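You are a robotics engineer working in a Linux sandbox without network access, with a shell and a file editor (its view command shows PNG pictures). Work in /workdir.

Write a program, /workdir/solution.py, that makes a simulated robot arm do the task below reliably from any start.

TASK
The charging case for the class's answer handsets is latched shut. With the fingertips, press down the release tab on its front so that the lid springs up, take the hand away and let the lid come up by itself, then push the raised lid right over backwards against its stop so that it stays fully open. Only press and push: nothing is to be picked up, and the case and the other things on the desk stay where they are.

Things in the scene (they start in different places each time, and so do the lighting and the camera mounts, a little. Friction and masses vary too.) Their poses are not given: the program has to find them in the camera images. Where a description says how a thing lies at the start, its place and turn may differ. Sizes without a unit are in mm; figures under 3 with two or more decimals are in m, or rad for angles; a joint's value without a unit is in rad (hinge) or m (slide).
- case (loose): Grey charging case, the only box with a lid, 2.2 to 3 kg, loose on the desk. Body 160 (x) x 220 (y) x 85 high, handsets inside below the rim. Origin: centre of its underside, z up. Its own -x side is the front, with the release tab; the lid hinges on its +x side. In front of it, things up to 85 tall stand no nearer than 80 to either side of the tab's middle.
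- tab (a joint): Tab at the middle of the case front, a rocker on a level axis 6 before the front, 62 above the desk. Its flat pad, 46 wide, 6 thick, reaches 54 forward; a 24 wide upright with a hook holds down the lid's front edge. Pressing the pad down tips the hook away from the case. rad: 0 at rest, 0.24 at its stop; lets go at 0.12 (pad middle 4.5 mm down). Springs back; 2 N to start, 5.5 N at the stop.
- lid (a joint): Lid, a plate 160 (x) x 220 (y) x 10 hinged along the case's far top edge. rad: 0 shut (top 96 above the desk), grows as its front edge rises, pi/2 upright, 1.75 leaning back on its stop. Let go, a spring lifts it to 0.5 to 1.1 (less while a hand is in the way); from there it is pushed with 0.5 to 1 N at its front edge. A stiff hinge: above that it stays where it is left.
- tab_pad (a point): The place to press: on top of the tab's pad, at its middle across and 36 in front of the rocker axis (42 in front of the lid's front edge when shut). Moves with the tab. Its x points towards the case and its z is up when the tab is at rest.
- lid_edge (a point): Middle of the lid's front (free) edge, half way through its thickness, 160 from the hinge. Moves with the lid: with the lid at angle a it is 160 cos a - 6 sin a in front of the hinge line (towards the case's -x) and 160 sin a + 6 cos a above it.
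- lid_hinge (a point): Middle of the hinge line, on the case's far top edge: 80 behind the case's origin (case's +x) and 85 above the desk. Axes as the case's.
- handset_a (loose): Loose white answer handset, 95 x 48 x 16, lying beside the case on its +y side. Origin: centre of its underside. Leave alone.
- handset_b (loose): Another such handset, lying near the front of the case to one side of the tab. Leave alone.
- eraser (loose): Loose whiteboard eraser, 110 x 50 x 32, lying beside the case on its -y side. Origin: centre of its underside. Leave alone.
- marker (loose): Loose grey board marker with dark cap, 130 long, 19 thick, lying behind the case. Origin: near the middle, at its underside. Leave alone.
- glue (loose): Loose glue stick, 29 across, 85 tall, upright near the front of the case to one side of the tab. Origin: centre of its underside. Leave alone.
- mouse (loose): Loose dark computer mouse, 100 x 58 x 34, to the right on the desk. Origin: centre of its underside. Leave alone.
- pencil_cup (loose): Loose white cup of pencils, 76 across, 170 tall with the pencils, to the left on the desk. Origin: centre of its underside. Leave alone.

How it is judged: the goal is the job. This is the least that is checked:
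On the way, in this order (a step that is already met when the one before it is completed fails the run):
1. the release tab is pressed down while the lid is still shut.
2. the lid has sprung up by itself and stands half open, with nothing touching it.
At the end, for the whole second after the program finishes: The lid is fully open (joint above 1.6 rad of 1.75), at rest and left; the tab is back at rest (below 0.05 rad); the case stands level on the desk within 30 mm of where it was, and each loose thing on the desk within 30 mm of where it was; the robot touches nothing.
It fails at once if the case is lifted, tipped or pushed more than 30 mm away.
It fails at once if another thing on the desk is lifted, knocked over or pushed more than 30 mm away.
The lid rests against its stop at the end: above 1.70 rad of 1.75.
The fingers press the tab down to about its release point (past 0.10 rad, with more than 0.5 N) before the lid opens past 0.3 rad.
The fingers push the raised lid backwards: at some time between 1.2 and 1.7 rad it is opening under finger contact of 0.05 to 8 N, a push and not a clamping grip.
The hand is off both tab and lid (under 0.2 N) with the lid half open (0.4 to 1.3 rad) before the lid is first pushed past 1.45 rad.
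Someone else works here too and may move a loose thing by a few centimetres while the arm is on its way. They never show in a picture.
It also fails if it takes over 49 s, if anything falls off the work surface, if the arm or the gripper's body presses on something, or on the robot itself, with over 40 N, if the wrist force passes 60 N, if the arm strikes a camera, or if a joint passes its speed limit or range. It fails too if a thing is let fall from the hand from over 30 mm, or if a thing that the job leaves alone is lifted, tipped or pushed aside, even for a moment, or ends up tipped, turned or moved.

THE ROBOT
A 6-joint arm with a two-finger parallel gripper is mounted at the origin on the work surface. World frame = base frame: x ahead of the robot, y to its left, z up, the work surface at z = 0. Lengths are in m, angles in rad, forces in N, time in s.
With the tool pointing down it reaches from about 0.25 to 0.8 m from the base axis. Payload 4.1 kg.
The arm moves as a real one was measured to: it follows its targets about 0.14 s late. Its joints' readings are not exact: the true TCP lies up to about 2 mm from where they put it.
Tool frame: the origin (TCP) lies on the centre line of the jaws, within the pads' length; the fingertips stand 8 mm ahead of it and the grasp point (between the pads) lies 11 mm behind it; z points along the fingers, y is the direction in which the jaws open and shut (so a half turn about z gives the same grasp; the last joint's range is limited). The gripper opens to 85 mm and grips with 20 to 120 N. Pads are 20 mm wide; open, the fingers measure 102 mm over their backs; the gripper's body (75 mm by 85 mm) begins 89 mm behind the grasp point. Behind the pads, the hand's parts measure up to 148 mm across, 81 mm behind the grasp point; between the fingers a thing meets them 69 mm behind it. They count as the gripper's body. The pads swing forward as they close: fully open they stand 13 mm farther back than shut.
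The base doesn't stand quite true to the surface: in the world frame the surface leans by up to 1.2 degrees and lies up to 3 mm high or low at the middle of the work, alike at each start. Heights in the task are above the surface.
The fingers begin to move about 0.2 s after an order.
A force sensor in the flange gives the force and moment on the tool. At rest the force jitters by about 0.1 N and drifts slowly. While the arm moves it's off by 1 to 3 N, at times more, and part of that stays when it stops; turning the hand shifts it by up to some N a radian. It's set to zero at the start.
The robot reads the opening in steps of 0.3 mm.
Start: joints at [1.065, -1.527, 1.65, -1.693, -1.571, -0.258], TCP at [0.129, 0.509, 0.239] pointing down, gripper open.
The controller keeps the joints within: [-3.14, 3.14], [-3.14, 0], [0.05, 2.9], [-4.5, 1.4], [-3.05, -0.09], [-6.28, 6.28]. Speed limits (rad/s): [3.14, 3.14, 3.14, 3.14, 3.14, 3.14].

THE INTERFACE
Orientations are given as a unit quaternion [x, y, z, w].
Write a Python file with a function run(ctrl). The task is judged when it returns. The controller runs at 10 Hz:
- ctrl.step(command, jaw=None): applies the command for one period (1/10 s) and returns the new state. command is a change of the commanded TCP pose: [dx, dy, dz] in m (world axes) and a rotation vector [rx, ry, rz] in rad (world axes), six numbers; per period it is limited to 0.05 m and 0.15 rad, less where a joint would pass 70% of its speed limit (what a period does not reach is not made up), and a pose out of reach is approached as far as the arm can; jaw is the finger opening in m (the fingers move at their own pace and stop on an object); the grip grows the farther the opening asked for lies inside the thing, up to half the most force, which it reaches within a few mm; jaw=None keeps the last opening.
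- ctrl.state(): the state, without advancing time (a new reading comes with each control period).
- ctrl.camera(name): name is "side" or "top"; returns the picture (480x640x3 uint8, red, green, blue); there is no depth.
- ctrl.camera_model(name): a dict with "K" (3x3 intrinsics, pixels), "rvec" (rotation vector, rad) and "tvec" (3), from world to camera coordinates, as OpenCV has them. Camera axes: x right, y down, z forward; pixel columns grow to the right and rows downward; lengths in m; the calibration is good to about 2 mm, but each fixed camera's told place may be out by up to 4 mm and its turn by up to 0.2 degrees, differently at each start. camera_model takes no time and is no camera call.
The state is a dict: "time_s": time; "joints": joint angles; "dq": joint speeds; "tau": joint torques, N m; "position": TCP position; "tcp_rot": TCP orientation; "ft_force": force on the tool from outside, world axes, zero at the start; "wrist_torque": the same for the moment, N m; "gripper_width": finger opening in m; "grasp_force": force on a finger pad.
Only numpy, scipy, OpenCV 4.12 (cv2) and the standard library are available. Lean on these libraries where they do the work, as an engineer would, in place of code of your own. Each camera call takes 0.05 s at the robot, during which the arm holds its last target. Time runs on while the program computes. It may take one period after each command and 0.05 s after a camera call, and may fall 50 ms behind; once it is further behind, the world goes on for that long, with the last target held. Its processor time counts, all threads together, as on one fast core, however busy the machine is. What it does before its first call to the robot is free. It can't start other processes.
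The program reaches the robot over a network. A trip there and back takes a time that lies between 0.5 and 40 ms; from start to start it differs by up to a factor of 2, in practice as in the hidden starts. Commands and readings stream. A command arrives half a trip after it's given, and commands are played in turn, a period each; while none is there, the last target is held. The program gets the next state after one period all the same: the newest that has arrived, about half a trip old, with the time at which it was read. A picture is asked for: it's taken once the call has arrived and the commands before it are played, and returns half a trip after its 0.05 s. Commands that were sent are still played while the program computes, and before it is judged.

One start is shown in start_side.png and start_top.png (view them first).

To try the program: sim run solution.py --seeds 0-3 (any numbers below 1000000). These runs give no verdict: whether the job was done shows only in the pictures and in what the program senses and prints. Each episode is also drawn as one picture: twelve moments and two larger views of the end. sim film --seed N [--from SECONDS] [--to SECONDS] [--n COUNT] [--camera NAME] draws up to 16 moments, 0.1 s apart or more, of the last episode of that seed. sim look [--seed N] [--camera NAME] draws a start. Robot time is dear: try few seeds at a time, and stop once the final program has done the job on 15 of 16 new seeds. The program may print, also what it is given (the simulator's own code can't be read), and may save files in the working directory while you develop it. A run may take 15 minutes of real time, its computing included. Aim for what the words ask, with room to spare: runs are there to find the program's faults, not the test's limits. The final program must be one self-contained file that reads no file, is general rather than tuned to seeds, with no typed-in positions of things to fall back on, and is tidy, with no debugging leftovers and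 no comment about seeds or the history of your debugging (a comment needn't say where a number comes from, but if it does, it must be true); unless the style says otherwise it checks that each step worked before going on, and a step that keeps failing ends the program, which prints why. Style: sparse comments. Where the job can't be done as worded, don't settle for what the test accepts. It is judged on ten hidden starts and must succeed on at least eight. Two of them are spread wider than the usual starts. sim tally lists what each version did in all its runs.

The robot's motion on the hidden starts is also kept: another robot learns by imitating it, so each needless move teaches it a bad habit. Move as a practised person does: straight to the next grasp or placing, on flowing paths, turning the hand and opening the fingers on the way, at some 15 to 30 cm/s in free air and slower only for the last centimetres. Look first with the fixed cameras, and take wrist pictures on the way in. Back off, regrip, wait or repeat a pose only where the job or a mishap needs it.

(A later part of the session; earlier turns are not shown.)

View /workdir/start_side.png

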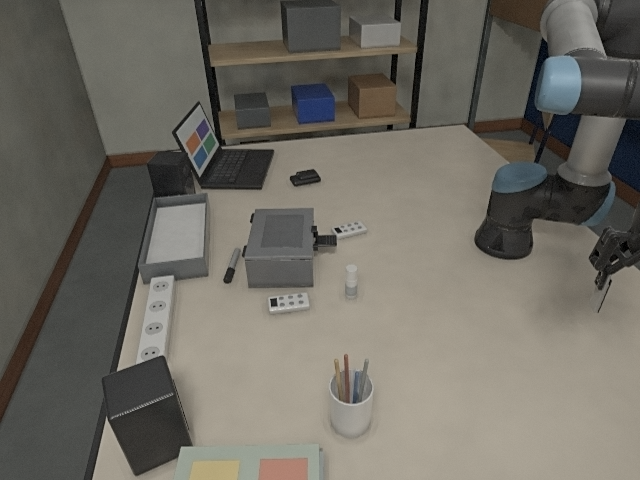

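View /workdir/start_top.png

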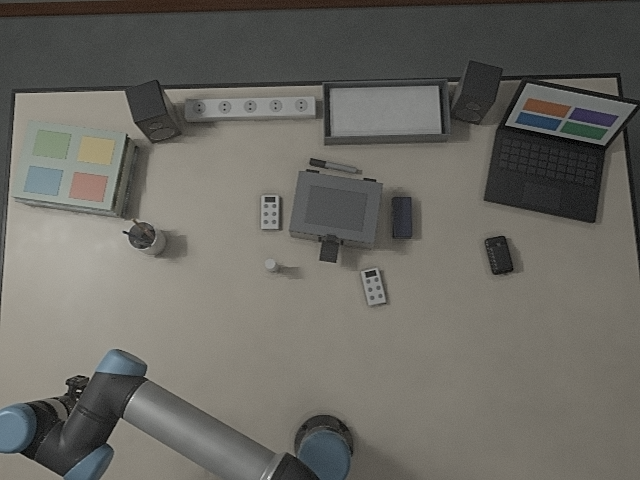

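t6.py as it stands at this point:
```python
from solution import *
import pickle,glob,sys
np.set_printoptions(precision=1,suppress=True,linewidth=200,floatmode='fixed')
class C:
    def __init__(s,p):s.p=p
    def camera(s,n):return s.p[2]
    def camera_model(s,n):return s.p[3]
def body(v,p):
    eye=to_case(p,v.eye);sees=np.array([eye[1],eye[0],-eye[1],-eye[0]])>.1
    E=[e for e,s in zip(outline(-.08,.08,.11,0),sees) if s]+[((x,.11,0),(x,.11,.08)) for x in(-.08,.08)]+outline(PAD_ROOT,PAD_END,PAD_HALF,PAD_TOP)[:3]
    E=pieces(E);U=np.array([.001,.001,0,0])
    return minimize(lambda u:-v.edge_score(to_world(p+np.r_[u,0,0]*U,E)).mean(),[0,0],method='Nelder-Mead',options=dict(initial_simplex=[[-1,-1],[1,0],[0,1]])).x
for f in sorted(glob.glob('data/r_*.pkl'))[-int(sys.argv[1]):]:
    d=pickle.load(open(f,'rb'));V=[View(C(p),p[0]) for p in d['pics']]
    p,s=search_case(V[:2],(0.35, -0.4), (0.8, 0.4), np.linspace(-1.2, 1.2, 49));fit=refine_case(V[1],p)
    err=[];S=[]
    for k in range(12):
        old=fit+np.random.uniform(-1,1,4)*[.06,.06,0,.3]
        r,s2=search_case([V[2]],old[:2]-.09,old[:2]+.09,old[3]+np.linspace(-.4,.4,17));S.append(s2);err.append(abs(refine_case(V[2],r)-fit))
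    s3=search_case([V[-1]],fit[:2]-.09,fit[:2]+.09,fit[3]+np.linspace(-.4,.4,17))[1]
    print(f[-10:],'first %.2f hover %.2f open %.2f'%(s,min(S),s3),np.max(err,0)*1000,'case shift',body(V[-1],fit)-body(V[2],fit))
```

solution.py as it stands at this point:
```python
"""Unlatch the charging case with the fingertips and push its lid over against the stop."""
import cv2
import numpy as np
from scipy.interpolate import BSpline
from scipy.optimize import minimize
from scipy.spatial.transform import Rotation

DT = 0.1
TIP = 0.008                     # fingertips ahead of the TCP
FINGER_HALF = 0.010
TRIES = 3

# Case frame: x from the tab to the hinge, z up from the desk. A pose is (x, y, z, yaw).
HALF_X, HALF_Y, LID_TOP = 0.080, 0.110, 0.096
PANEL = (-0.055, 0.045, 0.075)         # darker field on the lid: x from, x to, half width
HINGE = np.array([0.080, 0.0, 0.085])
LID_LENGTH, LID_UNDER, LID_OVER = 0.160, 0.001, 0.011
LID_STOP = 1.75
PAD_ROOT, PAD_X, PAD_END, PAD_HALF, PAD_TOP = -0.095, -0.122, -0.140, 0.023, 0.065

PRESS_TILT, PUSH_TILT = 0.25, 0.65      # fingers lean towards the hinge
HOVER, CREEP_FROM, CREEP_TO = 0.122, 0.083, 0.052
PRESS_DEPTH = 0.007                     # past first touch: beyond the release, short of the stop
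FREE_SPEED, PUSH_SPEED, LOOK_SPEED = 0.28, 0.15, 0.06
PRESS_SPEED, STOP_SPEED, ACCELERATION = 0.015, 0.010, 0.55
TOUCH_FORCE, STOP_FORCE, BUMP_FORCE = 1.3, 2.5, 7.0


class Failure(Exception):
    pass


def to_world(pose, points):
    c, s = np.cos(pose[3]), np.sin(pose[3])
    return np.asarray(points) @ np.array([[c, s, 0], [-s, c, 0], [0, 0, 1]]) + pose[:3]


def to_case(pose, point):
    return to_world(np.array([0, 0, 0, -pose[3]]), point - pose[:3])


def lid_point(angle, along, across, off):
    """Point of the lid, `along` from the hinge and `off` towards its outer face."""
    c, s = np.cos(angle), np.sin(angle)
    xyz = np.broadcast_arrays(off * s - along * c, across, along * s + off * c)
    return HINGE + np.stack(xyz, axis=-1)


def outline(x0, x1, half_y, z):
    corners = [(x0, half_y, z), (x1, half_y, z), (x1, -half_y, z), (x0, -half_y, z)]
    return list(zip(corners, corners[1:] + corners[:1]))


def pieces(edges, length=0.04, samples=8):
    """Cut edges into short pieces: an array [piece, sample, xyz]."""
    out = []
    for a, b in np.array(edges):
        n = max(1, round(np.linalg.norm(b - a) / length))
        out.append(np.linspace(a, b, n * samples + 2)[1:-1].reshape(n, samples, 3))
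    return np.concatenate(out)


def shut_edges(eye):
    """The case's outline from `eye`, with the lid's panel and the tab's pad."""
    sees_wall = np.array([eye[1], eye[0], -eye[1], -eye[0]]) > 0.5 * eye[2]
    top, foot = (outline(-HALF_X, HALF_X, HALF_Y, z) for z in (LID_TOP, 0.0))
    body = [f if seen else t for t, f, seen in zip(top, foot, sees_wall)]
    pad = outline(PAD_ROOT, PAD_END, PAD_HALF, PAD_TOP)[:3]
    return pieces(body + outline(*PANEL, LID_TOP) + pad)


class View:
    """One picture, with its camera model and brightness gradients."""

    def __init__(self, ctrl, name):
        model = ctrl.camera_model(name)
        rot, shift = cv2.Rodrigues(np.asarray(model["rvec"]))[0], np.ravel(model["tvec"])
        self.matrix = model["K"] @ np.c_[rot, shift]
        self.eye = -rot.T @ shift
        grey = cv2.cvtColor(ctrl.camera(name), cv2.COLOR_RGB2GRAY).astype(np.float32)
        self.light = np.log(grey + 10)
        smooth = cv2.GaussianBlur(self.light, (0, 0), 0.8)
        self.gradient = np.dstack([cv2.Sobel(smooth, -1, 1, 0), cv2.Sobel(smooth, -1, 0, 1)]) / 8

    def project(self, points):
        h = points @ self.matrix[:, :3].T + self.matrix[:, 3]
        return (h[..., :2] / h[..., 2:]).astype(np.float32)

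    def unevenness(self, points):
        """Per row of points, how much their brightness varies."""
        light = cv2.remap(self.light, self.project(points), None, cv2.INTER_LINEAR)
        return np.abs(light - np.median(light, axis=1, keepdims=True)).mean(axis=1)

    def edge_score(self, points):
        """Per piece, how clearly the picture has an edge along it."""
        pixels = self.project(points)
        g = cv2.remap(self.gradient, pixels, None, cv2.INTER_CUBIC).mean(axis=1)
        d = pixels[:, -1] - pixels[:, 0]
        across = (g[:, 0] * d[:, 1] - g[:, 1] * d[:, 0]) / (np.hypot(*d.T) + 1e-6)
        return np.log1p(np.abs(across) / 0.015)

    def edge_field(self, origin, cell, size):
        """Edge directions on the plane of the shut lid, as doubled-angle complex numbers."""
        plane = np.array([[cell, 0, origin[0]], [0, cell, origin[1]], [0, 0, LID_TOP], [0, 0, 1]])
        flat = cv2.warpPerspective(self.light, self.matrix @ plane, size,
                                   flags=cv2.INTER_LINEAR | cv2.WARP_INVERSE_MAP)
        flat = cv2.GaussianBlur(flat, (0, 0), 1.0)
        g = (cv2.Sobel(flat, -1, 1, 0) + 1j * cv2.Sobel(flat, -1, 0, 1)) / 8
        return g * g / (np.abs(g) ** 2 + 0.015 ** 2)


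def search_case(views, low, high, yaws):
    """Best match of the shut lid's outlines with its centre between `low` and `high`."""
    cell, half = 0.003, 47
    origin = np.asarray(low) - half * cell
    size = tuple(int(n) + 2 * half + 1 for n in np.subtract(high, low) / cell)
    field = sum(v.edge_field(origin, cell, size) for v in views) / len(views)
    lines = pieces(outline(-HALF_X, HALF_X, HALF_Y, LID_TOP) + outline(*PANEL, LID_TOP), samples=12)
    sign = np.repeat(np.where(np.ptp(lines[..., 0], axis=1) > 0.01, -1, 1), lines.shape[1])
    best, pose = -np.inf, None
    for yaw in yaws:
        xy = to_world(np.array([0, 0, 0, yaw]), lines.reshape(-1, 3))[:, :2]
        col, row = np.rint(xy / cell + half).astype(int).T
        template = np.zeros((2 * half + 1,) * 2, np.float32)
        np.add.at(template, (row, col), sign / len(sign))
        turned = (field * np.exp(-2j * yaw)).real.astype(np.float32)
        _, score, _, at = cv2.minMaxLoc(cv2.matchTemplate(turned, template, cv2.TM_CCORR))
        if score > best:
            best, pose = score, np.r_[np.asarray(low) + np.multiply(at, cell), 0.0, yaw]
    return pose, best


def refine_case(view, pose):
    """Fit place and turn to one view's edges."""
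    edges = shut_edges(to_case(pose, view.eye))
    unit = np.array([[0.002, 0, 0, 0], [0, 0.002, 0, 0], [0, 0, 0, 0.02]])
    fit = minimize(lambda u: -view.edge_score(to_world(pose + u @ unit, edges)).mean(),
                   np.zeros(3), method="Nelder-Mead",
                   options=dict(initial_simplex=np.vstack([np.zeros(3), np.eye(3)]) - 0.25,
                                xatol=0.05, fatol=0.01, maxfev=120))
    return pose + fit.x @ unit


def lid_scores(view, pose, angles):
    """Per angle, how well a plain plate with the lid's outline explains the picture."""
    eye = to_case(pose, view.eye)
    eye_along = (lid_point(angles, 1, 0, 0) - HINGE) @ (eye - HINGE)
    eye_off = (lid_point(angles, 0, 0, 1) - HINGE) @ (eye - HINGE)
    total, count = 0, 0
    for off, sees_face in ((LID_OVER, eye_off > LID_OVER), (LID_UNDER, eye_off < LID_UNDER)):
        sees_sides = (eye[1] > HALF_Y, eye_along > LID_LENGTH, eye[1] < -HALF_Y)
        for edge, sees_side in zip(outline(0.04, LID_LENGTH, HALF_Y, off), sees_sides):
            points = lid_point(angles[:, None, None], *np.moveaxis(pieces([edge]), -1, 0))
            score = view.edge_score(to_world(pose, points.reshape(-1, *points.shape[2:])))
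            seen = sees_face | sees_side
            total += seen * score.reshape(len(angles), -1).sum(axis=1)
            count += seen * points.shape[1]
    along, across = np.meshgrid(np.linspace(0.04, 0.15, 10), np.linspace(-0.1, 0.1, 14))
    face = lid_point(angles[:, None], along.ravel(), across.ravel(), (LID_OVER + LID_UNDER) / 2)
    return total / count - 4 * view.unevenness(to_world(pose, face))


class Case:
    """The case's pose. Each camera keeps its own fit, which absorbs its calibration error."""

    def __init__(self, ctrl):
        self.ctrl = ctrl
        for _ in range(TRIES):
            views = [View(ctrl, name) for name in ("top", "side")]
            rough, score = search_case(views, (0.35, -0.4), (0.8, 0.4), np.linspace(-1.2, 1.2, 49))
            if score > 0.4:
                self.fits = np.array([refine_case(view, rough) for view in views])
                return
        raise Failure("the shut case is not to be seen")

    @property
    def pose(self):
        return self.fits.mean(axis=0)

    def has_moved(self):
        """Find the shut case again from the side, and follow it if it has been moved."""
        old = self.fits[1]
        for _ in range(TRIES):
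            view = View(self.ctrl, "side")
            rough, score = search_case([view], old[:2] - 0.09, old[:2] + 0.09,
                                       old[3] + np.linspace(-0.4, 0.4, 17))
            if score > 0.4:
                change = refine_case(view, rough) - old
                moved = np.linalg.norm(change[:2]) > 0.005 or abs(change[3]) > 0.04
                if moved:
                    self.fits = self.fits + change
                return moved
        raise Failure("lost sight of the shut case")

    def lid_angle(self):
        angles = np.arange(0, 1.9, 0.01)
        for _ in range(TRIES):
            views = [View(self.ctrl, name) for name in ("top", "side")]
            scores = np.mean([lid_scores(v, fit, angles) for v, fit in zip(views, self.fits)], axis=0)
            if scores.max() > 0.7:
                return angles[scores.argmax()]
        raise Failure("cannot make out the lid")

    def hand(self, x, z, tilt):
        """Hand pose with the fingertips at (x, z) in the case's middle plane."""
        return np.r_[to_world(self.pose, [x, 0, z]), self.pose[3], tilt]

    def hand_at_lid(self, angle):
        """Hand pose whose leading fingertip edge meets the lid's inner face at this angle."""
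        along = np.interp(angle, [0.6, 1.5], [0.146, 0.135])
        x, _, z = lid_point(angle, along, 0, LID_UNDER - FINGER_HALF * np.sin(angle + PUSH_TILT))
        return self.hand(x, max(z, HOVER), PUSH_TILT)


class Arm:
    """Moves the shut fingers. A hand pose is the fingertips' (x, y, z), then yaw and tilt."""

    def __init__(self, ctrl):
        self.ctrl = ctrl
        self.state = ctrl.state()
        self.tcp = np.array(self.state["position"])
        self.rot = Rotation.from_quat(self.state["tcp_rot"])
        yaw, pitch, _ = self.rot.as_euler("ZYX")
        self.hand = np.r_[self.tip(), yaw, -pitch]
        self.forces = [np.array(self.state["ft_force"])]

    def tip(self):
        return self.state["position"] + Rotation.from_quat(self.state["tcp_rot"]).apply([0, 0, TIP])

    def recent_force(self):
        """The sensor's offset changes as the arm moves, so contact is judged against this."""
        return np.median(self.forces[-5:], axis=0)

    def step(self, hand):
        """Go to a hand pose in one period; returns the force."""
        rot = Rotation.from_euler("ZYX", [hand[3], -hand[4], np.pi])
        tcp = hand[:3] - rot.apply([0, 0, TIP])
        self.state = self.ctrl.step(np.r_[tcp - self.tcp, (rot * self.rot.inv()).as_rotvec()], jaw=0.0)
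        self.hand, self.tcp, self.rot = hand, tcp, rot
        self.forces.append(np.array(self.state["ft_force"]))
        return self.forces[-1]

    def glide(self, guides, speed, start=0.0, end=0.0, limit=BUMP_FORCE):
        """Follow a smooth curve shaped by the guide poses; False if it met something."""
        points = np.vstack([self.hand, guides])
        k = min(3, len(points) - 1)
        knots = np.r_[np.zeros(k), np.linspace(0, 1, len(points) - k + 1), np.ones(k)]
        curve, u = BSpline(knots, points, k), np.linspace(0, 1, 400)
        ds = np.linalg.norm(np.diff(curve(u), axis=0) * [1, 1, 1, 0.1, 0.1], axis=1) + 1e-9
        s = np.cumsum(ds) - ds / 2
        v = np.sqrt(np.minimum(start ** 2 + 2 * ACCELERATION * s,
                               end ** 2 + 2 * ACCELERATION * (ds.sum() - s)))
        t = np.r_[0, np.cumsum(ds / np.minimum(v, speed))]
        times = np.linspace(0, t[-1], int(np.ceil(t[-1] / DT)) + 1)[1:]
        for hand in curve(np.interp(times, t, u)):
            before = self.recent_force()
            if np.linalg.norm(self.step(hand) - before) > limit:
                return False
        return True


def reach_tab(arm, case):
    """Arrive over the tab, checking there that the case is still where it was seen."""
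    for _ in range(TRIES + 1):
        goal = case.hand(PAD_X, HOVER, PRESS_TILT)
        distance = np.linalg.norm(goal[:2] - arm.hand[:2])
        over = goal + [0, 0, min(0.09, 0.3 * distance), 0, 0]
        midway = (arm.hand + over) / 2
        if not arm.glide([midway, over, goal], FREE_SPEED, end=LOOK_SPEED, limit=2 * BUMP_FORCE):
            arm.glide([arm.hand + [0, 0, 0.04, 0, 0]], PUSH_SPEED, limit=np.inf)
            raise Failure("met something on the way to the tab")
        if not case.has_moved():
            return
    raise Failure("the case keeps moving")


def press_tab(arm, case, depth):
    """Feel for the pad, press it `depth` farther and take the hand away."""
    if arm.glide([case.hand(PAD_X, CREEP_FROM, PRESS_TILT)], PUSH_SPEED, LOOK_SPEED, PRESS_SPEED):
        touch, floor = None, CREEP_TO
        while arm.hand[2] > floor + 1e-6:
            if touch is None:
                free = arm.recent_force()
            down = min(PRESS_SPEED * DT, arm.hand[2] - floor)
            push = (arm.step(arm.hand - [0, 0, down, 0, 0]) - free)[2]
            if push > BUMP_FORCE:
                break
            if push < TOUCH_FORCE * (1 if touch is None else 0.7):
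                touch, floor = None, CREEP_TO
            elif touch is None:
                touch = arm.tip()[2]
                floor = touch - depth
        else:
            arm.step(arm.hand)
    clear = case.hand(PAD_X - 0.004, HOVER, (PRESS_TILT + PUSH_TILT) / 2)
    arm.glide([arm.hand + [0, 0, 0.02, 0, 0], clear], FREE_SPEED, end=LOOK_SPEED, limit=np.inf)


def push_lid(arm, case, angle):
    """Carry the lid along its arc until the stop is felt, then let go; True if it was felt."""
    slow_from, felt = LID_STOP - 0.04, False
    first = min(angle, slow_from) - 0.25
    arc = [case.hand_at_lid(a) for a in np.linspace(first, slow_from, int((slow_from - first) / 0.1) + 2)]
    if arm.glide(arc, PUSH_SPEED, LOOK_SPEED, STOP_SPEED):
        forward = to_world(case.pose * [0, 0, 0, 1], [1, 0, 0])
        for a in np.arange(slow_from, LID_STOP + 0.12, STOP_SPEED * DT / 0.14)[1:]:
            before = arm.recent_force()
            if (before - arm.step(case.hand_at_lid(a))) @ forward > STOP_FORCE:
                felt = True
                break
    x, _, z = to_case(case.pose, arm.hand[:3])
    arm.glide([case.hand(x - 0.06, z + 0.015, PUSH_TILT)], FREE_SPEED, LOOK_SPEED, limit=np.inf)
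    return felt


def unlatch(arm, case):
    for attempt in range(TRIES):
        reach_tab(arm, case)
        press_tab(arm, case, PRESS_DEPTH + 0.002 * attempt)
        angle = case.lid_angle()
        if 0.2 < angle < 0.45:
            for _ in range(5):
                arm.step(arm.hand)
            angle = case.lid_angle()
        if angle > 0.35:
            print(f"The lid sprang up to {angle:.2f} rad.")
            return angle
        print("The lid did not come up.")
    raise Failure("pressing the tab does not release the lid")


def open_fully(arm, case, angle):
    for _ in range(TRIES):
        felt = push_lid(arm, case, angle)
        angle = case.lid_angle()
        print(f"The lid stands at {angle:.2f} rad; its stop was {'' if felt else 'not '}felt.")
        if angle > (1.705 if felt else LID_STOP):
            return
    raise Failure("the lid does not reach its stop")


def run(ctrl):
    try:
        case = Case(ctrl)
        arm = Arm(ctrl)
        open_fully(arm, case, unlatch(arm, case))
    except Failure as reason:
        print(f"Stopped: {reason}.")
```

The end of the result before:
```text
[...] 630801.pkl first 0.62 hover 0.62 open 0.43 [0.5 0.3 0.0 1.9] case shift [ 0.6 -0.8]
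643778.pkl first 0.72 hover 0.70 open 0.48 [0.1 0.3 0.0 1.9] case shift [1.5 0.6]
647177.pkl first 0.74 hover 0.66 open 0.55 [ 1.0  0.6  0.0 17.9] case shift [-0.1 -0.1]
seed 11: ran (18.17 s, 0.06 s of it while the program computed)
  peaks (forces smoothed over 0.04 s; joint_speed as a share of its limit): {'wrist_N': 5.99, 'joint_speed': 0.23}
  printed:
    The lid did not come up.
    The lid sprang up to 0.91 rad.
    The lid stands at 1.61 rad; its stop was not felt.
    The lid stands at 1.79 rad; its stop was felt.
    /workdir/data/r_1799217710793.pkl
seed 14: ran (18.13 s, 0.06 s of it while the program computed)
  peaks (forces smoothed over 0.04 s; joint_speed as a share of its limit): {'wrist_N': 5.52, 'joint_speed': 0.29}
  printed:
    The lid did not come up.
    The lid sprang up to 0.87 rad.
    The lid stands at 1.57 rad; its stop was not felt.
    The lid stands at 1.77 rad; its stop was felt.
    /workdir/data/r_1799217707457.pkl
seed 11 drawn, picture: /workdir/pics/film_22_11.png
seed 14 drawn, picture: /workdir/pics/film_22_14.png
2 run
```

```bash
cd /workdir; python3 - <<'E'
s=open('solution.py').read()
a=s.index("    fit = minimize(");b=s.index("def lid_scores")
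s=s[:a]+'''    simplex = np.vstack([np.zeros(3), np.eye(3)]) - 0.25

    def misfit(u):
        return -view.edge_score(to_world(pose + u @ unit, edges)).mean()

    fits = [minimize(misfit, simplex[0], method="Nelder-Mead",
                     options=dict(initial_simplex=simplex + [0, 0, turn], xatol=0.1, fatol=0.01))
            for turn in (-2, 0, 2)]
    return pose + min(fits, key=lambda fit: fit.fun).x @ unit


'''+s[b:]
s=s.replace('''    lines = pieces(outline(-HALF_X, HALF_X, HALF_Y, LID_TOP) + outline(*PANEL, LID_TOP), samples=12)
''','''    lid = outline(-HALF_X, HALF_X, HALF_Y, LID_TOP) + outline(*PANEL, LID_TOP)
    lines = pieces(lid, samples=12)
''')
s=s.replace('''    arc = [case.hand_at_lid(a) for a in np.linspace(first, slow_from, int((slow_from - first) / 0.1) + 2)]
    if arm.glide(arc, PUSH_SPEED,''','''    arc = np.linspace(first, slow_from, int((slow_from - first) / 0.1) + 2)
    if arm.glide([case.hand_at_lid(a) for a in arc], PUSH_SPEED,''')
s=s.replace('''            scores = np.mean([lid_scores(v, fit, angles) for v, fit in zip(views, self.fits)], axis=0)
''','''            scores = sum(lid_scores(v, fit, angles) for v, fit in zip(views, self.fits)) / 2
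''')
s=s.replace('''        self.state = self.ctrl.step(np.r_[tcp - self.tcp, (rot * self.rot.inv()).as_rotvec()], jaw=0.0)
''','''        turn = (rot * self.rot.inv()).as_rotvec()
        self.state = self.ctrl.step(np.r_[tcp - self.tcp, turn], jaw=0.0)
''')
s=s.replace("HOVER, CREEP_FROM, CREEP_TO = 0.122, 0.083, 0.052\n","HOVER, CREEP_FROM, CREEP_TO = 0.122, 0.083, 0.052       # fingertip heights over the tab\n")
open('solution.py','w').write(s)
E
python3 t6.py 12; cat > t7.py <<'E'
exec(open('t6.py').read().split('def body')[0])
for f in sorted(glob.glob('data/r_*.pkl')):
    d=pickle.load(open(f,'rb'));V=[View(C(p),p[0]) for p in d['pics'][:2]]
    p,s=search_case(V,(0.35, -0.4), (0.8, 0.4), np.linspace(-1.2, 1.2, 49))
    B=[((.35,-.4),(.8,p[1]-.06)),((.35,p[1]+.06),(.8,.4)),((.35,-.4),(p[0]-.06,.4)),((p[0]+.06,-.4),(.8,.4))]
    print('%.2f vs %.2f'%(s,max(search_case(V,a,b,np.linspace(-1.2,1.2,49))[1] for a,b in B)),end='; ')
E
python3 t7.py; cat solution.py
```

```text
524451.pkl first 0.68 hover 0.81 open 0.70 [0.1 0.1 0.0 1.3] case shift [ 0.1 -0.2]
525466.pkl first 0.66 hover 0.65 open 0.62 [ 1.3  1.8  0.0 27.6] case shift [ 1.2 -0.4]
526780.pkl first 0.70 hover 0.65 open 0.61 [0.4 0.5 0.0 3.2] case shift [-0.0 -0.0]
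527773.pkl first 0.73 hover 0.73 open 0.56 [0.6 0.3 0.0 1.7] case shift [1.4 0.5]
626949.pkl first 0.59 hover 0.70 open 0.63 [0.2 0.2 0.0 2.9] case shift [ 0.4 -0.4]
627900.pkl first 0.74 hover 0.74 open 0.63 [0.3 0.9 0.0 6.4] case shift [ 1.2 -0.3]
629354.pkl first 0.65 hover 0.62 open 0.58 [ 1.7  0.4  0.0 36.8] case shift [ 0.7 -0.4]
630801.pkl first 0.62 hover 0.61 open 0.43 [0.6 0.3 0.0 1.6] case shift [ 0.6 -0.8]
643778.pkl first 0.72 hover 0.70 open 0.48 [0.2 0.2 0.0 1.3] case shift [1.5 0.7]
647177.pkl first 0.74 hover 0.65 open 0.54 [0.2 0.2 0.0 2.6] case shift [ 0.1 -0.2]
707457.pkl first 0.72 hover 0.70 open 0.48 [0.2 0.3 0.0 2.0] case shift [1.3 0.3]
710793.pkl first 0.62 hover 0.60 open 0.42 [0.1 0.2 0.0 1.1] case shift [ 0.8 -0.8]
0.68 vs 0.35; 0.66 vs 0.23; 0.70 vs 0.27; 0.73 vs 0.29; 0.59 vs 0.27; 0.74 vs 0.36; 0.65 vs 0.26; 0.62 vs 0.26; 0.72 vs 0.25; 0.74 vs 0.30; 0.72 vs 0.25; 0.62 vs 0.26; """Unlatch the charging case with the fingertips and push its lid over against the stop."""
import cv2
import numpy as np
from scipy.interpolate import BSpline
from scipy.optimize import minimize
from scipy.spatial.transform import Rotation

DT = 0.1
TIP = 0.008                     # fingertips ahead of the TCP
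FINGER_HALF = 0.010
TRIES = 3

# Case frame: x from the tab to the hinge, z up from the desk. A pose is (x, y, z, yaw).
HALF_X, HALF_Y, LID_TOP = 0.080, 0.110, 0.096
PANEL = (-0.055, 0.045, 0.075)         # darker field on the lid: x from, x to, half width
HINGE = np.array([0.080, 0.0, 0.085])
LID_LENGTH, LID_UNDER, LID_OVER = 0.160, 0.001, 0.011
LID_STOP = 1.75
PAD_ROOT, PAD_X, PAD_END, PAD_HALF, PAD_TOP = -0.095, -0.122, -0.140, 0.023, 0.065

PRESS_TILT, PUSH_TILT = 0.25, 0.65      # fingers lean towards the hinge
HOVER, CREEP_FROM, CREEP_TO = 0.122, 0.083, 0.052       # fingertip heights over the tab
PRESS_DEPTH = 0.007                     # past first touch: beyond the release, short of the stop
FREE_SPEED, PUSH_SPEED, LOOK_SPEED = 0.28, 0.15, 0.06
PRESS_SPEED, STOP_SPEED, ACCELERATION = 0.015, 0.010, 0.55
TOUCH_FORCE, STOP_FORCE, BUMP_FORCE = 1.3, 2.5, 7.0


class Failure(Exception):
    pass


def to_world(pose, points):
    c, s = np.cos(pose[3]), np.sin(pose[3])
    return np.asarray(points) @ np.array([[c, s, 0], [-s, c, 0], [0, 0, 1]]) + pose[:3]


def to_case(pose, point):
    return to_world(np.array([0, 0, 0, -pose[3]]), point - pose[:3])


def lid_point(angle, along, across, off):
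    """Point of the lid, `along` from the hinge and `off` towards its outer face."""
    c, s = np.cos(angle), np.sin(angle)
    xyz = np.broadcast_arrays(off * s - along * c, across, along * s + off * c)
    return HINGE + np.stack(xyz, axis=-1)


def outline(x0, x1, half_y, z):
    corners = [(x0, half_y, z), (x1, half_y, z), (x1, -half_y, z), (x0, -half_y, z)]
    return list(zip(corners, corners[1:] + corners[:1]))


def pieces(edges, length=0.04, samples=8):
    """Cut edges into short pieces: an array [piece, sample, xyz]."""
    out = []
    for a, b in np.array(edges):
        n = max(1, round(np.linalg.norm(b - a) / length))
        out.append(np.linspace(a, b, n * samples + 2)[1:-1].reshape(n, samples, 3))
    return np.concatenate(out)


def shut_edges(eye):
    """The case's outline from `eye`, with the lid's panel and the tab's pad."""
    sees_wall = np.array([eye[1], eye[0], -eye[1], -eye[0]]) > 0.5 * eye[2]
    top, foot = (outline(-HALF_X, HALF_X, HALF_Y, z) for z in (LID_TOP, 0.0))
    body = [f if seen else t for t, f, seen in zip(top, foot, sees_wall)]
    pad = outline(PAD_ROOT, PAD_END, PAD_HALF, PAD_TOP)[:3]
    return pieces(body + outline(*PANEL, LID_TOP) + pad)


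class View:
    """One picture, with its camera model and brightness gradients."""

    def __init__(self, ctrl, name):
        model = ctrl.camera_model(name)
        rot, shift = cv2.Rodrigues(np.asarray(model["rvec"]))[0], np.ravel(model["tvec"])
        self.matrix = model["K"] @ np.c_[rot, shift]
        self.eye = -rot.T @ shift
        grey = cv2.cvtColor(ctrl.camera(name), cv2.COLOR_RGB2GRAY).astype(np.float32)
        self.light = np.log(grey + 10)
        smooth = cv2.GaussianBlur(self.light, (0, 0), 0.8)
        self.gradient = np.dstack([cv2.Sobel(smooth, -1, 1, 0), cv2.Sobel(smooth, -1, 0, 1)]) / 8

    def project(self, points):
        h = points @ self.matrix[:, :3].T + self.matrix[:, 3]
        return (h[..., :2] / h[..., 2:]).astype(np.float32)

    def unevenness(self, points):
        """Per row of points, how much their brightness varies."""
        light = cv2.remap(self.light, self.project(points), None, cv2.INTER_LINEAR)
        return np.abs(light - np.median(light, axis=1, keepdims=True)).mean(axis=1)

    def edge_score(self, points):
        """Per piece, how clearly the picture has an edge along it."""
        pixels = self.project(points)
        g = cv2.remap(self.gradient, pixels, None, cv2.INTER_CUBIC).mean(axis=1)
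        d = pixels[:, -1] - pixels[:, 0]
        across = (g[:, 0] * d[:, 1] - g[:, 1] * d[:, 0]) / (np.hypot(*d.T) + 1e-6)
        return np.log1p(np.abs(across) / 0.015)

    def edge_field(self, origin, cell, size):
        """Edge directions on the plane of the shut lid, as doubled-angle complex numbers."""
        plane = np.array([[cell, 0, origin[0]], [0, cell, origin[1]], [0, 0, LID_TOP], [0, 0, 1]])
        flat = cv2.warpPerspective(self.light, self.matrix @ plane, size,
                                   flags=cv2.INTER_LINEAR | cv2.WARP_INVERSE_MAP)
        flat = cv2.GaussianBlur(flat, (0, 0), 1.0)
        g = (cv2.Sobel(flat, -1, 1, 0) + 1j * cv2.Sobel(flat, -1, 0, 1)) / 8
        return g * g / (np.abs(g) ** 2 + 0.015 ** 2)


def search_case(views, low, high, yaws):
    """Best match of the shut lid's outlines with its centre between `low` and `high`."""
    cell, half = 0.003, 47
    origin = np.asarray(low) - half * cell
    size = tuple(int(n) + 2 * half + 1 for n in np.subtract(high, low) / cell)
    field = sum(v.edge_field(origin, cell, size) for v in views) / len(views)
    lid = outline(-HALF_X, HALF_X, HALF_Y, LID_TOP) + outline(*PANEL, LID_TOP)
    lines = pieces(lid, samples=12)
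    sign = np.repeat(np.where(np.ptp(lines[..., 0], axis=1) > 0.01, -1, 1), lines.shape[1])
    best, pose = -np.inf, None
    for yaw in yaws:
        xy = to_world(np.array([0, 0, 0, yaw]), lines.reshape(-1, 3))[:, :2]
        col, row = np.rint(xy / cell + half).astype(int).T
        template = np.zeros((2 * half + 1,) * 2, np.float32)
        np.add.at(template, (row, col), sign / len(sign))
        turned = (field * np.exp(-2j * yaw)).real.astype(np.float32)
        _, score, _, at = cv2.minMaxLoc(cv2.matchTemplate(turned, template, cv2.TM_CCORR))
        if score > best:
            best, pose = score, np.r_[np.asarray(low) + np.multiply(at, cell), 0.0, yaw]
    return pose, best


def refine_case(view, pose):
    """Fit place and turn to one view's edges."""
    edges = shut_edges(to_case(pose, view.eye))
    unit = np.array([[0.002, 0, 0, 0], [0, 0.002, 0, 0], [0, 0, 0, 0.02]])
    simplex = np.vstack([np.zeros(3), np.eye(3)]) - 0.25

    def misfit(u):
        return -view.edge_score(to_world(pose + u @ unit, edges)).mean()

    fits = [minimize(misfit, simplex[0], method="Nelder-Mead",
                     options=dict(initial_simplex=simplex + [0, 0, turn], xatol=0.1, fatol=0.01))
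            for turn in (-2, 0, 2)]
    return pose + min(fits, key=lambda fit: fit.fun).x @ unit


def lid_scores(view, pose, angles):
    """Per angle, how well a plain plate with the lid's outline explains the picture."""
    eye = to_case(pose, view.eye)
    eye_along = (lid_point(angles, 1, 0, 0) - HINGE) @ (eye - HINGE)
    eye_off = (lid_point(angles, 0, 0, 1) - HINGE) @ (eye - HINGE)
    total, count = 0, 0
    for off, sees_face in ((LID_OVER, eye_off > LID_OVER), (LID_UNDER, eye_off < LID_UNDER)):
        sees_sides = (eye[1] > HALF_Y, eye_along > LID_LENGTH, eye[1] < -HALF_Y)
        for edge, sees_side in zip(outline(0.04, LID_LENGTH, HALF_Y, off), sees_sides):
            points = lid_point(angles[:, None, None], *np.moveaxis(pieces([edge]), -1, 0))
            score = view.edge_score(to_world(pose, points.reshape(-1, *points.shape[2:])))
            seen = sees_face | sees_side
            total += seen * score.reshape(len(angles), -1).sum(axis=1)
            count += seen * points.shape[1]
    along, across = np.meshgrid(np.linspace(0.04, 0.15, 10), np.linspace(-0.1, 0.1, 14))
    face = lid_point(angles[:, None], along.ravel(), across.ravel(), (LID_OVER + LID_UNDER) / 2)
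    return total / count - 4 * view.unevenness(to_world(pose, face))


class Case:
    """The case's pose. Each camera keeps its own fit, which absorbs its calibration error."""

    def __init__(self, ctrl):
        self.ctrl = ctrl
        for _ in range(TRIES):
            views = [View(ctrl, name) for name in ("top", "side")]
            rough, score = search_case(views, (0.35, -0.4), (0.8, 0.4), np.linspace(-1.2, 1.2, 49))
            if score > 0.4:
                self.fits = np.array([refine_case(view, rough) for view in views])
                return
        raise Failure("the shut case is not to be seen")

    @property
    def pose(self):
        return self.fits.mean(axis=0)

    def has_moved(self):
        """Find the shut case again from the side, and follow it if it has been moved."""
        old = self.fits[1]
        for _ in range(TRIES):
            view = View(self.ctrl, "side")
            rough, score = search_case([view], old[:2] - 0.09, old[:2] + 0.09,
                                       old[3] + np.linspace(-0.4, 0.4, 17))
            if score > 0.4:
                change = refine_case(view, rough) - old
                moved = np.linalg.norm(change[:2]) > 0.005 or abs(change[3]) > 0.04
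                if moved:
                    self.fits = self.fits + change
                return moved
        raise Failure("lost sight of the shut case")

    def lid_angle(self):
        angles = np.arange(0, 1.9, 0.01)
        for _ in range(TRIES):
            views = [View(self.ctrl, name) for name in ("top", "side")]
            scores = sum(lid_scores(v, fit, angles) for v, fit in zip(views, self.fits)) / 2
            if scores.max() > 0.7:
                return angles[scores.argmax()]
        raise Failure("cannot make out the lid")

    def hand(self, x, z, tilt):
        """Hand pose with the fingertips at (x, z) in the case's middle plane."""
        return np.r_[to_world(self.pose, [x, 0, z]), self.pose[3], tilt]

    def hand_at_lid(self, angle):
        """Hand pose whose leading fingertip edge meets the lid's inner face at this angle."""
        along = np.interp(angle, [0.6, 1.5], [0.146, 0.135])
        x, _, z = lid_point(angle, along, 0, LID_UNDER - FINGER_HALF * np.sin(angle + PUSH_TILT))
        return self.hand(x, max(z, HOVER), PUSH_TILT)


class Arm:
    """Moves the shut fingers. A hand pose is the fingertips' (x, y, z), then yaw and tilt."""

    def __init__(self, ctrl):
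        self.ctrl = ctrl
        self.state = ctrl.state()
        self.tcp = np.array(self.state["position"])
        self.rot = Rotation.from_quat(self.state["tcp_rot"])
        yaw, pitch, _ = self.rot.as_euler("ZYX")
        self.hand = np.r_[self.tip(), yaw, -pitch]
        self.forces = [np.array(self.state["ft_force"])]

    def tip(self):
        return self.state["position"] + Rotation.from_quat(self.state["tcp_rot"]).apply([0, 0, TIP])

    def recent_force(self):
        """The sensor's offset changes as the arm moves, so contact is judged against this."""
        return np.median(self.forces[-5:], axis=0)

    def step(self, hand):
        """Go to a hand pose in one period; returns the force."""
        rot = Rotation.from_euler("ZYX", [hand[3], -hand[4], np.pi])
        tcp = hand[:3] - rot.apply([0, 0, TIP])
        turn = (rot * self.rot.inv()).as_rotvec()
        self.state = self.ctrl.step(np.r_[tcp - self.tcp, turn], jaw=0.0)
        self.hand, self.tcp, self.rot = hand, tcp, rot
        self.forces.append(np.array(self.state["ft_force"]))
        return self.forces[-1]

    def glide(self, guides, speed, start=0.0, end=0.0, limit=BUMP_FORCE):
        """Follow a smooth curve shaped by the guide poses; False if it met something."""
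        points = np.vstack([self.hand, guides])
        k = min(3, len(points) - 1)
        knots = np.r_[np.zeros(k), np.linspace(0, 1, len(points) - k + 1), np.ones(k)]
        curve, u = BSpline(knots, points, k), np.linspace(0, 1, 400)
        ds = np.linalg.norm(np.diff(curve(u), axis=0) * [1, 1, 1, 0.1, 0.1], axis=1) + 1e-9
        s = np.cumsum(ds) - ds / 2
        v = np.sqrt(np.minimum(start ** 2 + 2 * ACCELERATION * s,
                               end ** 2 + 2 * ACCELERATION * (ds.sum() - s)))
        t = np.r_[0, np.cumsum(ds / np.minimum(v, speed))]
        times = np.linspace(0, t[-1], int(np.ceil(t[-1] / DT)) + 1)[1:]
        for hand in curve(np.interp(times, t, u)):
            before = self.recent_force()
            if np.linalg.norm(self.step(hand) - before) > limit:
                return False
        return True


def reach_tab(arm, case):
    """Arrive over the tab, checking there that the case is still where it was seen."""
    for _ in range(TRIES + 1):
        goal = case.hand(PAD_X, HOVER, PRESS_TILT)
        distance = np.linalg.norm(goal[:2] - arm.hand[:2])
        over = goal + [0, 0, min(0.09, 0.3 * distance), 0, 0]
        midway = (arm.hand + over) / 2
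        if not arm.glide([midway, over, goal], FREE_SPEED, end=LOOK_SPEED, limit=2 * BUMP_FORCE):
            arm.glide([arm.hand + [0, 0, 0.04, 0, 0]], PUSH_SPEED, limit=np.inf)
            raise Failure("met something on the way to the tab")
        if not case.has_moved():
            return
    raise Failure("the case keeps moving")


def press_tab(arm, case, depth):
    """Feel for the pad, press it `depth` farther and take the hand away."""
    if arm.glide([case.hand(PAD_X, CREEP_FROM, PRESS_TILT)], PUSH_SPEED, LOOK_SPEED, PRESS_SPEED):
        touch, floor = None, CREEP_TO
        while arm.hand[2] > floor + 1e-6:
            if touch is None:
                free = arm.recent_force()
            down = min(PRESS_SPEED * DT, arm.hand[2] - floor)
            push = (arm.step(arm.hand - [0, 0, down, 0, 0]) - free)[2]
            if push > BUMP_FORCE:
                break
            if push < TOUCH_FORCE * (1 if touch is None else 0.7):
                touch, floor = None, CREEP_TO
            elif touch is None:
                touch = arm.tip()[2]
                floor = touch - depth
        else:
            arm.step(arm.hand)
    clear = case.hand(PAD_X - 0.004, HOVER, (PRESS_TILT + PUSH_TILT) / 2)
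    arm.glide([arm.hand + [0, 0, 0.02, 0, 0], clear], FREE_SPEED, end=LOOK_SPEED, limit=np.inf)


def push_lid(arm, case, angle):
    """Carry the lid along its arc until the stop is felt, then let go; True if it was felt."""
    slow_from, felt = LID_STOP - 0.04, False
    first = min(angle, slow_from) - 0.25
    arc = np.linspace(first, slow_from, int((slow_from - first) / 0.1) + 2)
    if arm.glide([case.hand_at_lid(a) for a in arc], PUSH_SPEED, LOOK_SPEED, STOP_SPEED):
        forward = to_world(case.pose * [0, 0, 0, 1], [1, 0, 0])
        for a in np.arange(slow_from, LID_STOP + 0.12, STOP_SPEED * DT / 0.14)[1:]:
            before = arm.recent_force()
            if (before - arm.step(case.hand_at_lid(a))) @ forward > STOP_FORCE:
                felt = True
                break
    x, _, z = to_case(case.pose, arm.hand[:3])
    arm.glide([case.hand(x - 0.06, z + 0.015, PUSH_TILT)], FREE_SPEED, LOOK_SPEED, limit=np.inf)
    return felt


def unlatch(arm, case):
    for attempt in range(TRIES):
        reach_tab(arm, case)
        press_tab(arm, case, PRESS_DEPTH + 0.002 * attempt)
        angle = case.lid_angle()
        if 0.2 < angle < 0.45:
            for _ in range(5):
                arm.step(arm.hand)
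            angle = case.lid_angle()
        if angle > 0.35:
            print(f"The lid sprang up to {angle:.2f} rad.")
            return angle
        print("The lid did not come up.")
    raise Failure("pressing the tab does not release the lid")


def open_fully(arm, case, angle):
    for _ in range(TRIES):
        felt = push_lid(arm, case, angle)
        angle = case.lid_angle()
        print(f"The lid stands at {angle:.2f} rad; its stop was {'' if felt else 'not '}felt.")
        if angle > (1.705 if felt else LID_STOP):
            return
    raise Failure("the lid does not reach its stop")


def run(ctrl):
    try:
        case = Case(ctrl)
        arm = Arm(ctrl)
        open_fully(arm, case, unlatch(arm, case))
    except Failure as reason:
        print(f"Stopped: {reason}.")
```

```bash
cd /workdir; sed -i 's/abs(change\[3\]) > 0.04/abs(change[3]) > 0.05/' solution.py; sim run solution.py --seeds 100-107 | grep -v printed
```

```text
seed 100: ran (10.64 s)
  peaks (forces smoothed over 0.04 s; joint_speed as a share of its limit): {'wrist_N': 6.66, 'joint_speed': 0.26}
    The lid sprang up to 0.71 rad.
    The lid stands at 1.78 rad; its stop was felt.
seed 101: ran (10.77 s)
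  peaks (forces smoothed over 0.04 s; joint_speed as a share of its limit): {'wrist_N': 6.22, 'joint_speed': 0.24}
    The lid sprang up to 0.83 rad.
    The lid stands at 1.77 rad; its stop was felt.
seed 102: ran (10.44 s)
  peaks (forces smoothed over 0.04 s; joint_speed as a share of its limit): {'wrist_N': 4.74, 'joint_speed': 0.22}
    The lid sprang up to 0.77 rad.
    The lid stands at 1.77 rad; its stop was felt.
seed 103: ran (11.29 s)
  peaks (forces smoothed over 0.04 s; joint_speed as a share of its limit): {'wrist_N': 6.88, 'joint_speed': 0.31}
    The lid sprang up to 0.81 rad.
    The lid stands at 1.76 rad; its stop was felt.
seed 104: ran (10.86 s)
  peaks (forces smoothed over 0.04 s; joint_speed as a share of its limit): {'wrist_N': 6.41, 'joint_speed': 0.22}
    The lid sprang up to 0.87 rad.
    The lid stands at 1.77 rad; its stop was felt.
seed 105: ran (10.35 s)
  peaks (forces smoothed over 0.04 s; joint_speed as a share of its limit): {'wrist_N': 6.6, 'joint_speed': 0.21}
    The lid sprang up to 0.81 rad.
    The lid stands at 1.77 rad; its stop was felt.
seed 106: ran (11.25 s)
  peaks (forces smoothed over 0.04 s; joint_speed as a share of its limit): {'wrist_N': 8.88, 'joint_speed': 0.3}
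    The lid sprang up to 0.79 rad.
    The lid stands at 1.77 rad; its stop was felt.
seed 107: ran (10.87 s)
  peaks (forces smoothed over 0.04 s; joint_speed as a share of its limit): {'wrist_N': 5.66, 'joint_speed': 0.29}
    The lid sprang up to 0.77 rad.
    The lid stands at 1.76 rad; its stop was felt.
seed 100 drawn, picture: /workdir/pics/film_30_100.png
seed 101 drawn, picture: /workdir/pics/film_30_101.png
seed 102 drawn, picture: /workdir/pics/film_30_102.png
seed 103 drawn, picture: /workdir/pics/film_30_103.png
seed 104 drawn, picture: /workdir/pics/film_30_104.png
seed 105 drawn, picture: /workdir/pics/film_30_105.png
seed 106 drawn, picture: /workdir/pics/film_30_106.png
seed 107 drawn, picture: /workdir/pics/film_30_107.png
8 run
```

```bash
cd /workdir; sim run solution.py --seeds 108-115 | grep -v -e printed -e drawn; python3 - <<'E'
import cv2,glob,numpy as np
T=[]
for s in range(100,116):
    im=cv2.imread(glob.glob(f'pics/film_*_{s}.png')[0])
    a=cv2.resize(im[0:225,0:300],(600,450),interpolation=cv2.INTER_CUBIC)[130:420,160:400];b=im[675:,600:][130:420,160:400]
    T.append(np.hstack([a,b]));cv2.putText(T[-1],str(s),(4,16),0,.6,(0,255,255),2)
cv2.imwrite('z.png',np.vstack([np.hstack(T[i:i+4]) for i in range(0,16,4)]))
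E
sim tally | tail -12
```

View /workdir/z.png

```text
seed 108: ran (10.69 s)
  peaks (forces smoothed over 0.04 s; joint_speed as a share of its limit): {'wrist_N': 5.71, 'joint_speed': 0.26}
    The lid sprang up to 0.87 rad.
    The lid stands at 1.76 rad; its stop was felt.
seed 109: ran (10.69 s)
  peaks (forces smoothed over 0.04 s; joint_speed as a share of its limit): {'wrist_N': 5.54, 'joint_speed': 0.23}
    The lid sprang up to 0.70 rad.
    The lid stands at 1.77 rad; its stop was felt.
seed 110: ran (11.11 s, 0.08 s of it while the program computed)
  peaks (forces smoothed over 0.04 s; joint_speed as a share of its limit): {'wrist_N': 9.44, 'joint_speed': 0.23}
    The lid sprang up to 0.77 rad.
    The lid stands at 1.76 rad; its stop was felt.
seed 111: ran (10.67 s)
  peaks (forces smoothed over 0.04 s; joint_speed as a share of its limit): {'wrist_N': 7.11, 'joint_speed': 0.28}
    The lid sprang up to 0.88 rad.
    The lid stands at 1.76 rad; its stop was felt.
seed 112: ran (10.44 s)
  peaks (forces smoothed over 0.04 s; joint_speed as a share of its limit): {'wrist_N': 9.66, 'joint_speed': 0.19}
    The lid sprang up to 0.85 rad.
    The lid stands at 1.76 rad; its stop was felt.
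seed 113: ran (10.45 s)
  peaks (forces smoothed over 0.04 s; joint_speed as a share of its limit): {'wrist_N': 5.39, 'joint_speed': 0.27}
    The lid sprang up to 0.89 rad.
    The lid stands at 1.76 rad; its stop was felt.
seed 114: ran (11.13 s)
  peaks (forces smoothed over 0.04 s; joint_speed as a share of its limit): {'wrist_N': 6.0, 'joint_speed': 0.28}
    The lid sprang up to 0.92 rad.
    The lid stands at 1.77 rad; its stop was felt.
seed 115: ran (10.74 s)
  peaks (forces smoothed over 0.04 s; joint_speed as a share of its limit): {'wrist_N': 6.01, 'joint_speed': 0.28}
    The lid sprang up to 0.88 rad.
    The lid stands at 1.76 rad; its stop was felt.
8 run
version 1, probe.py: 8 runs, on seeds 0-7; peak wrist force 0 N, highest fall 0 mm, largest shift of a thing to be left alone 0 mm
version 2, dev.py: 2 runs, on seeds 0,2; peak wrist force 28 N, highest fall 0 mm, largest shift of a thing to be left alone 1 mm
version 3, dev.py: 4 runs, on seeds 0-3; peak wrist force 8 N, highest fall 0 mm, largest shift of a thing to be left alone 1 mm
version 4, dev.py: 6 runs, on seeds 10-15; peak wrist force 8 N, highest fall 0 mm, largest shift of a thing to be left alone 2 mm
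version 5, devf.py: 2 runs, on seeds 11,14; peak wrist force 6 N, highest fall 0 mm, largest shift of a thing to be left alone 1 mm
version 6, solution.py as it stands: 16 runs, on seeds 100-115; peak wrist force 10 N, highest fall 0 mm, largest shift of a thing to be left alone 1 mm
```

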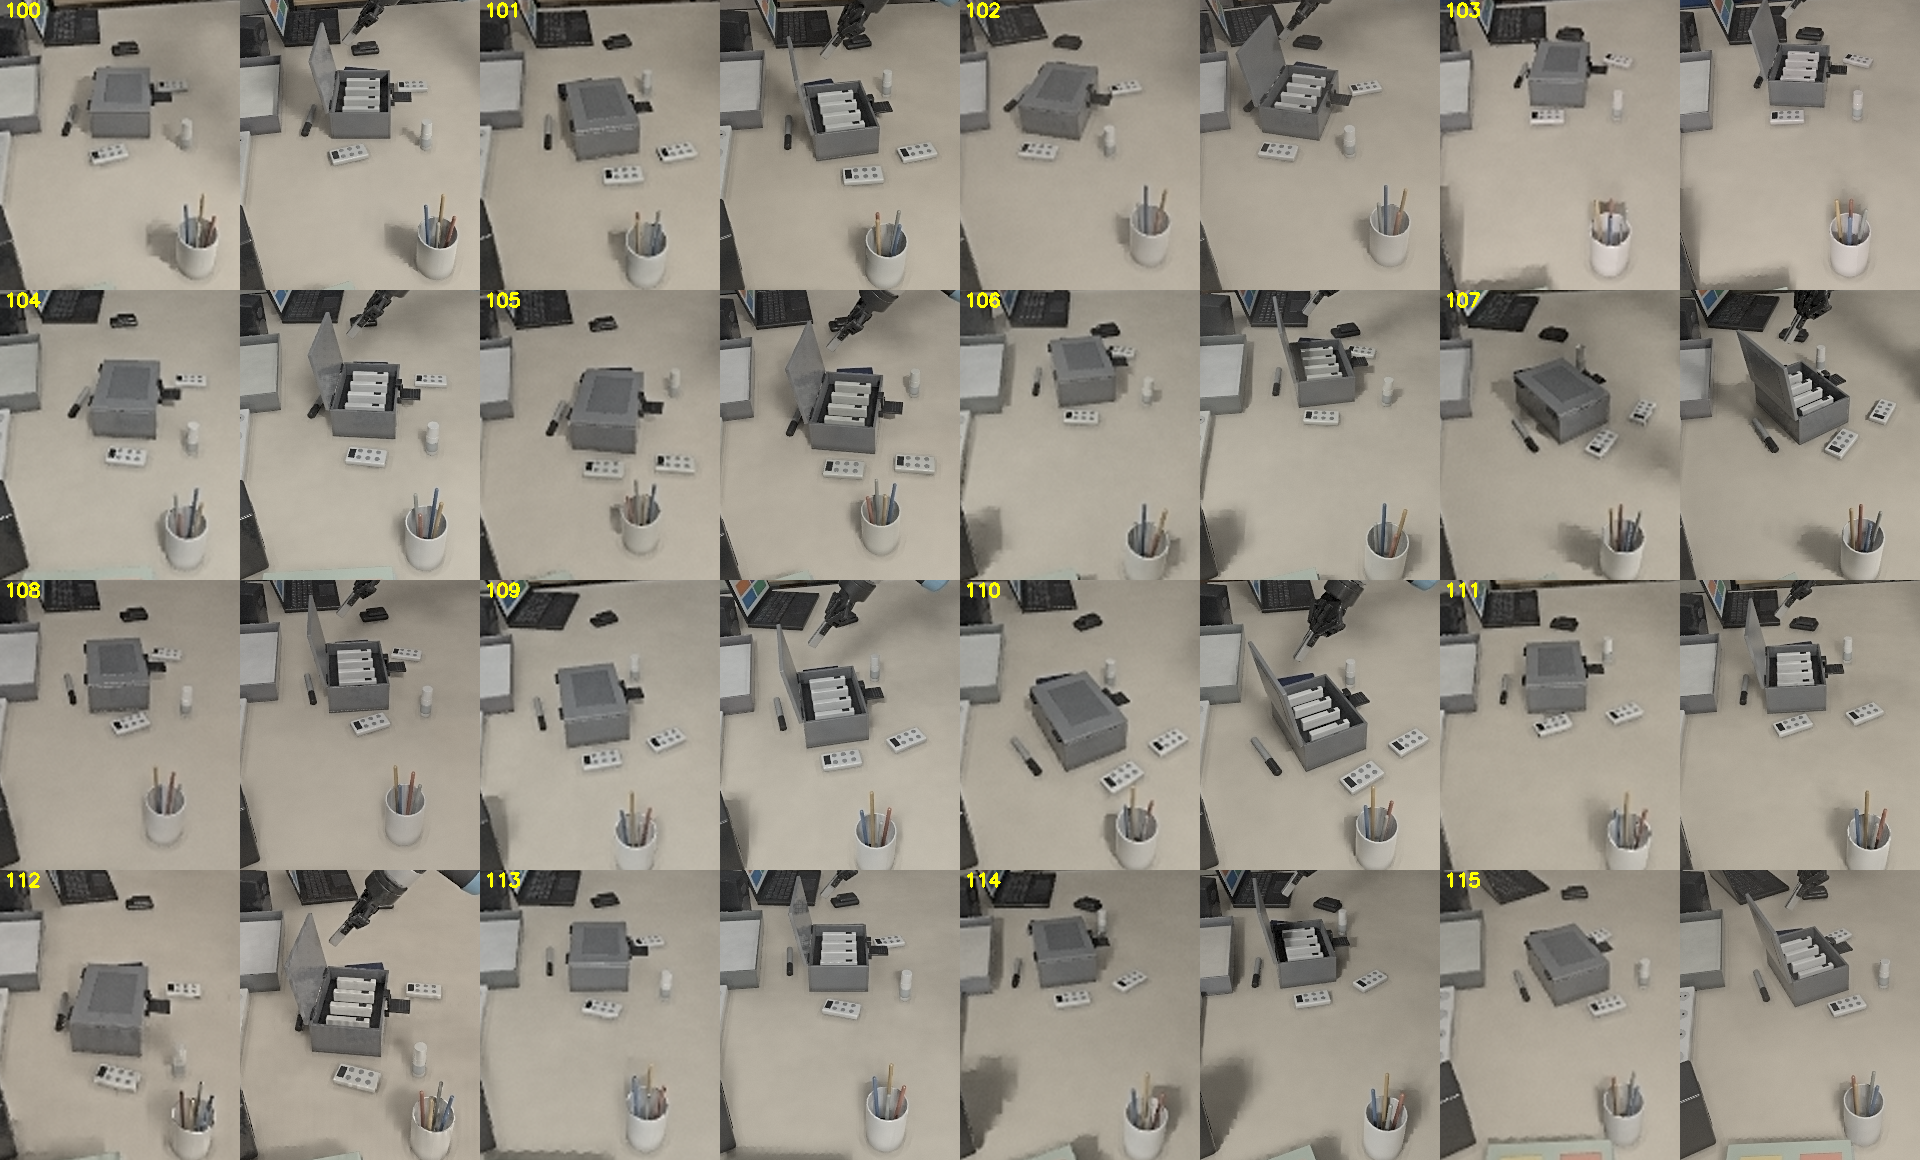

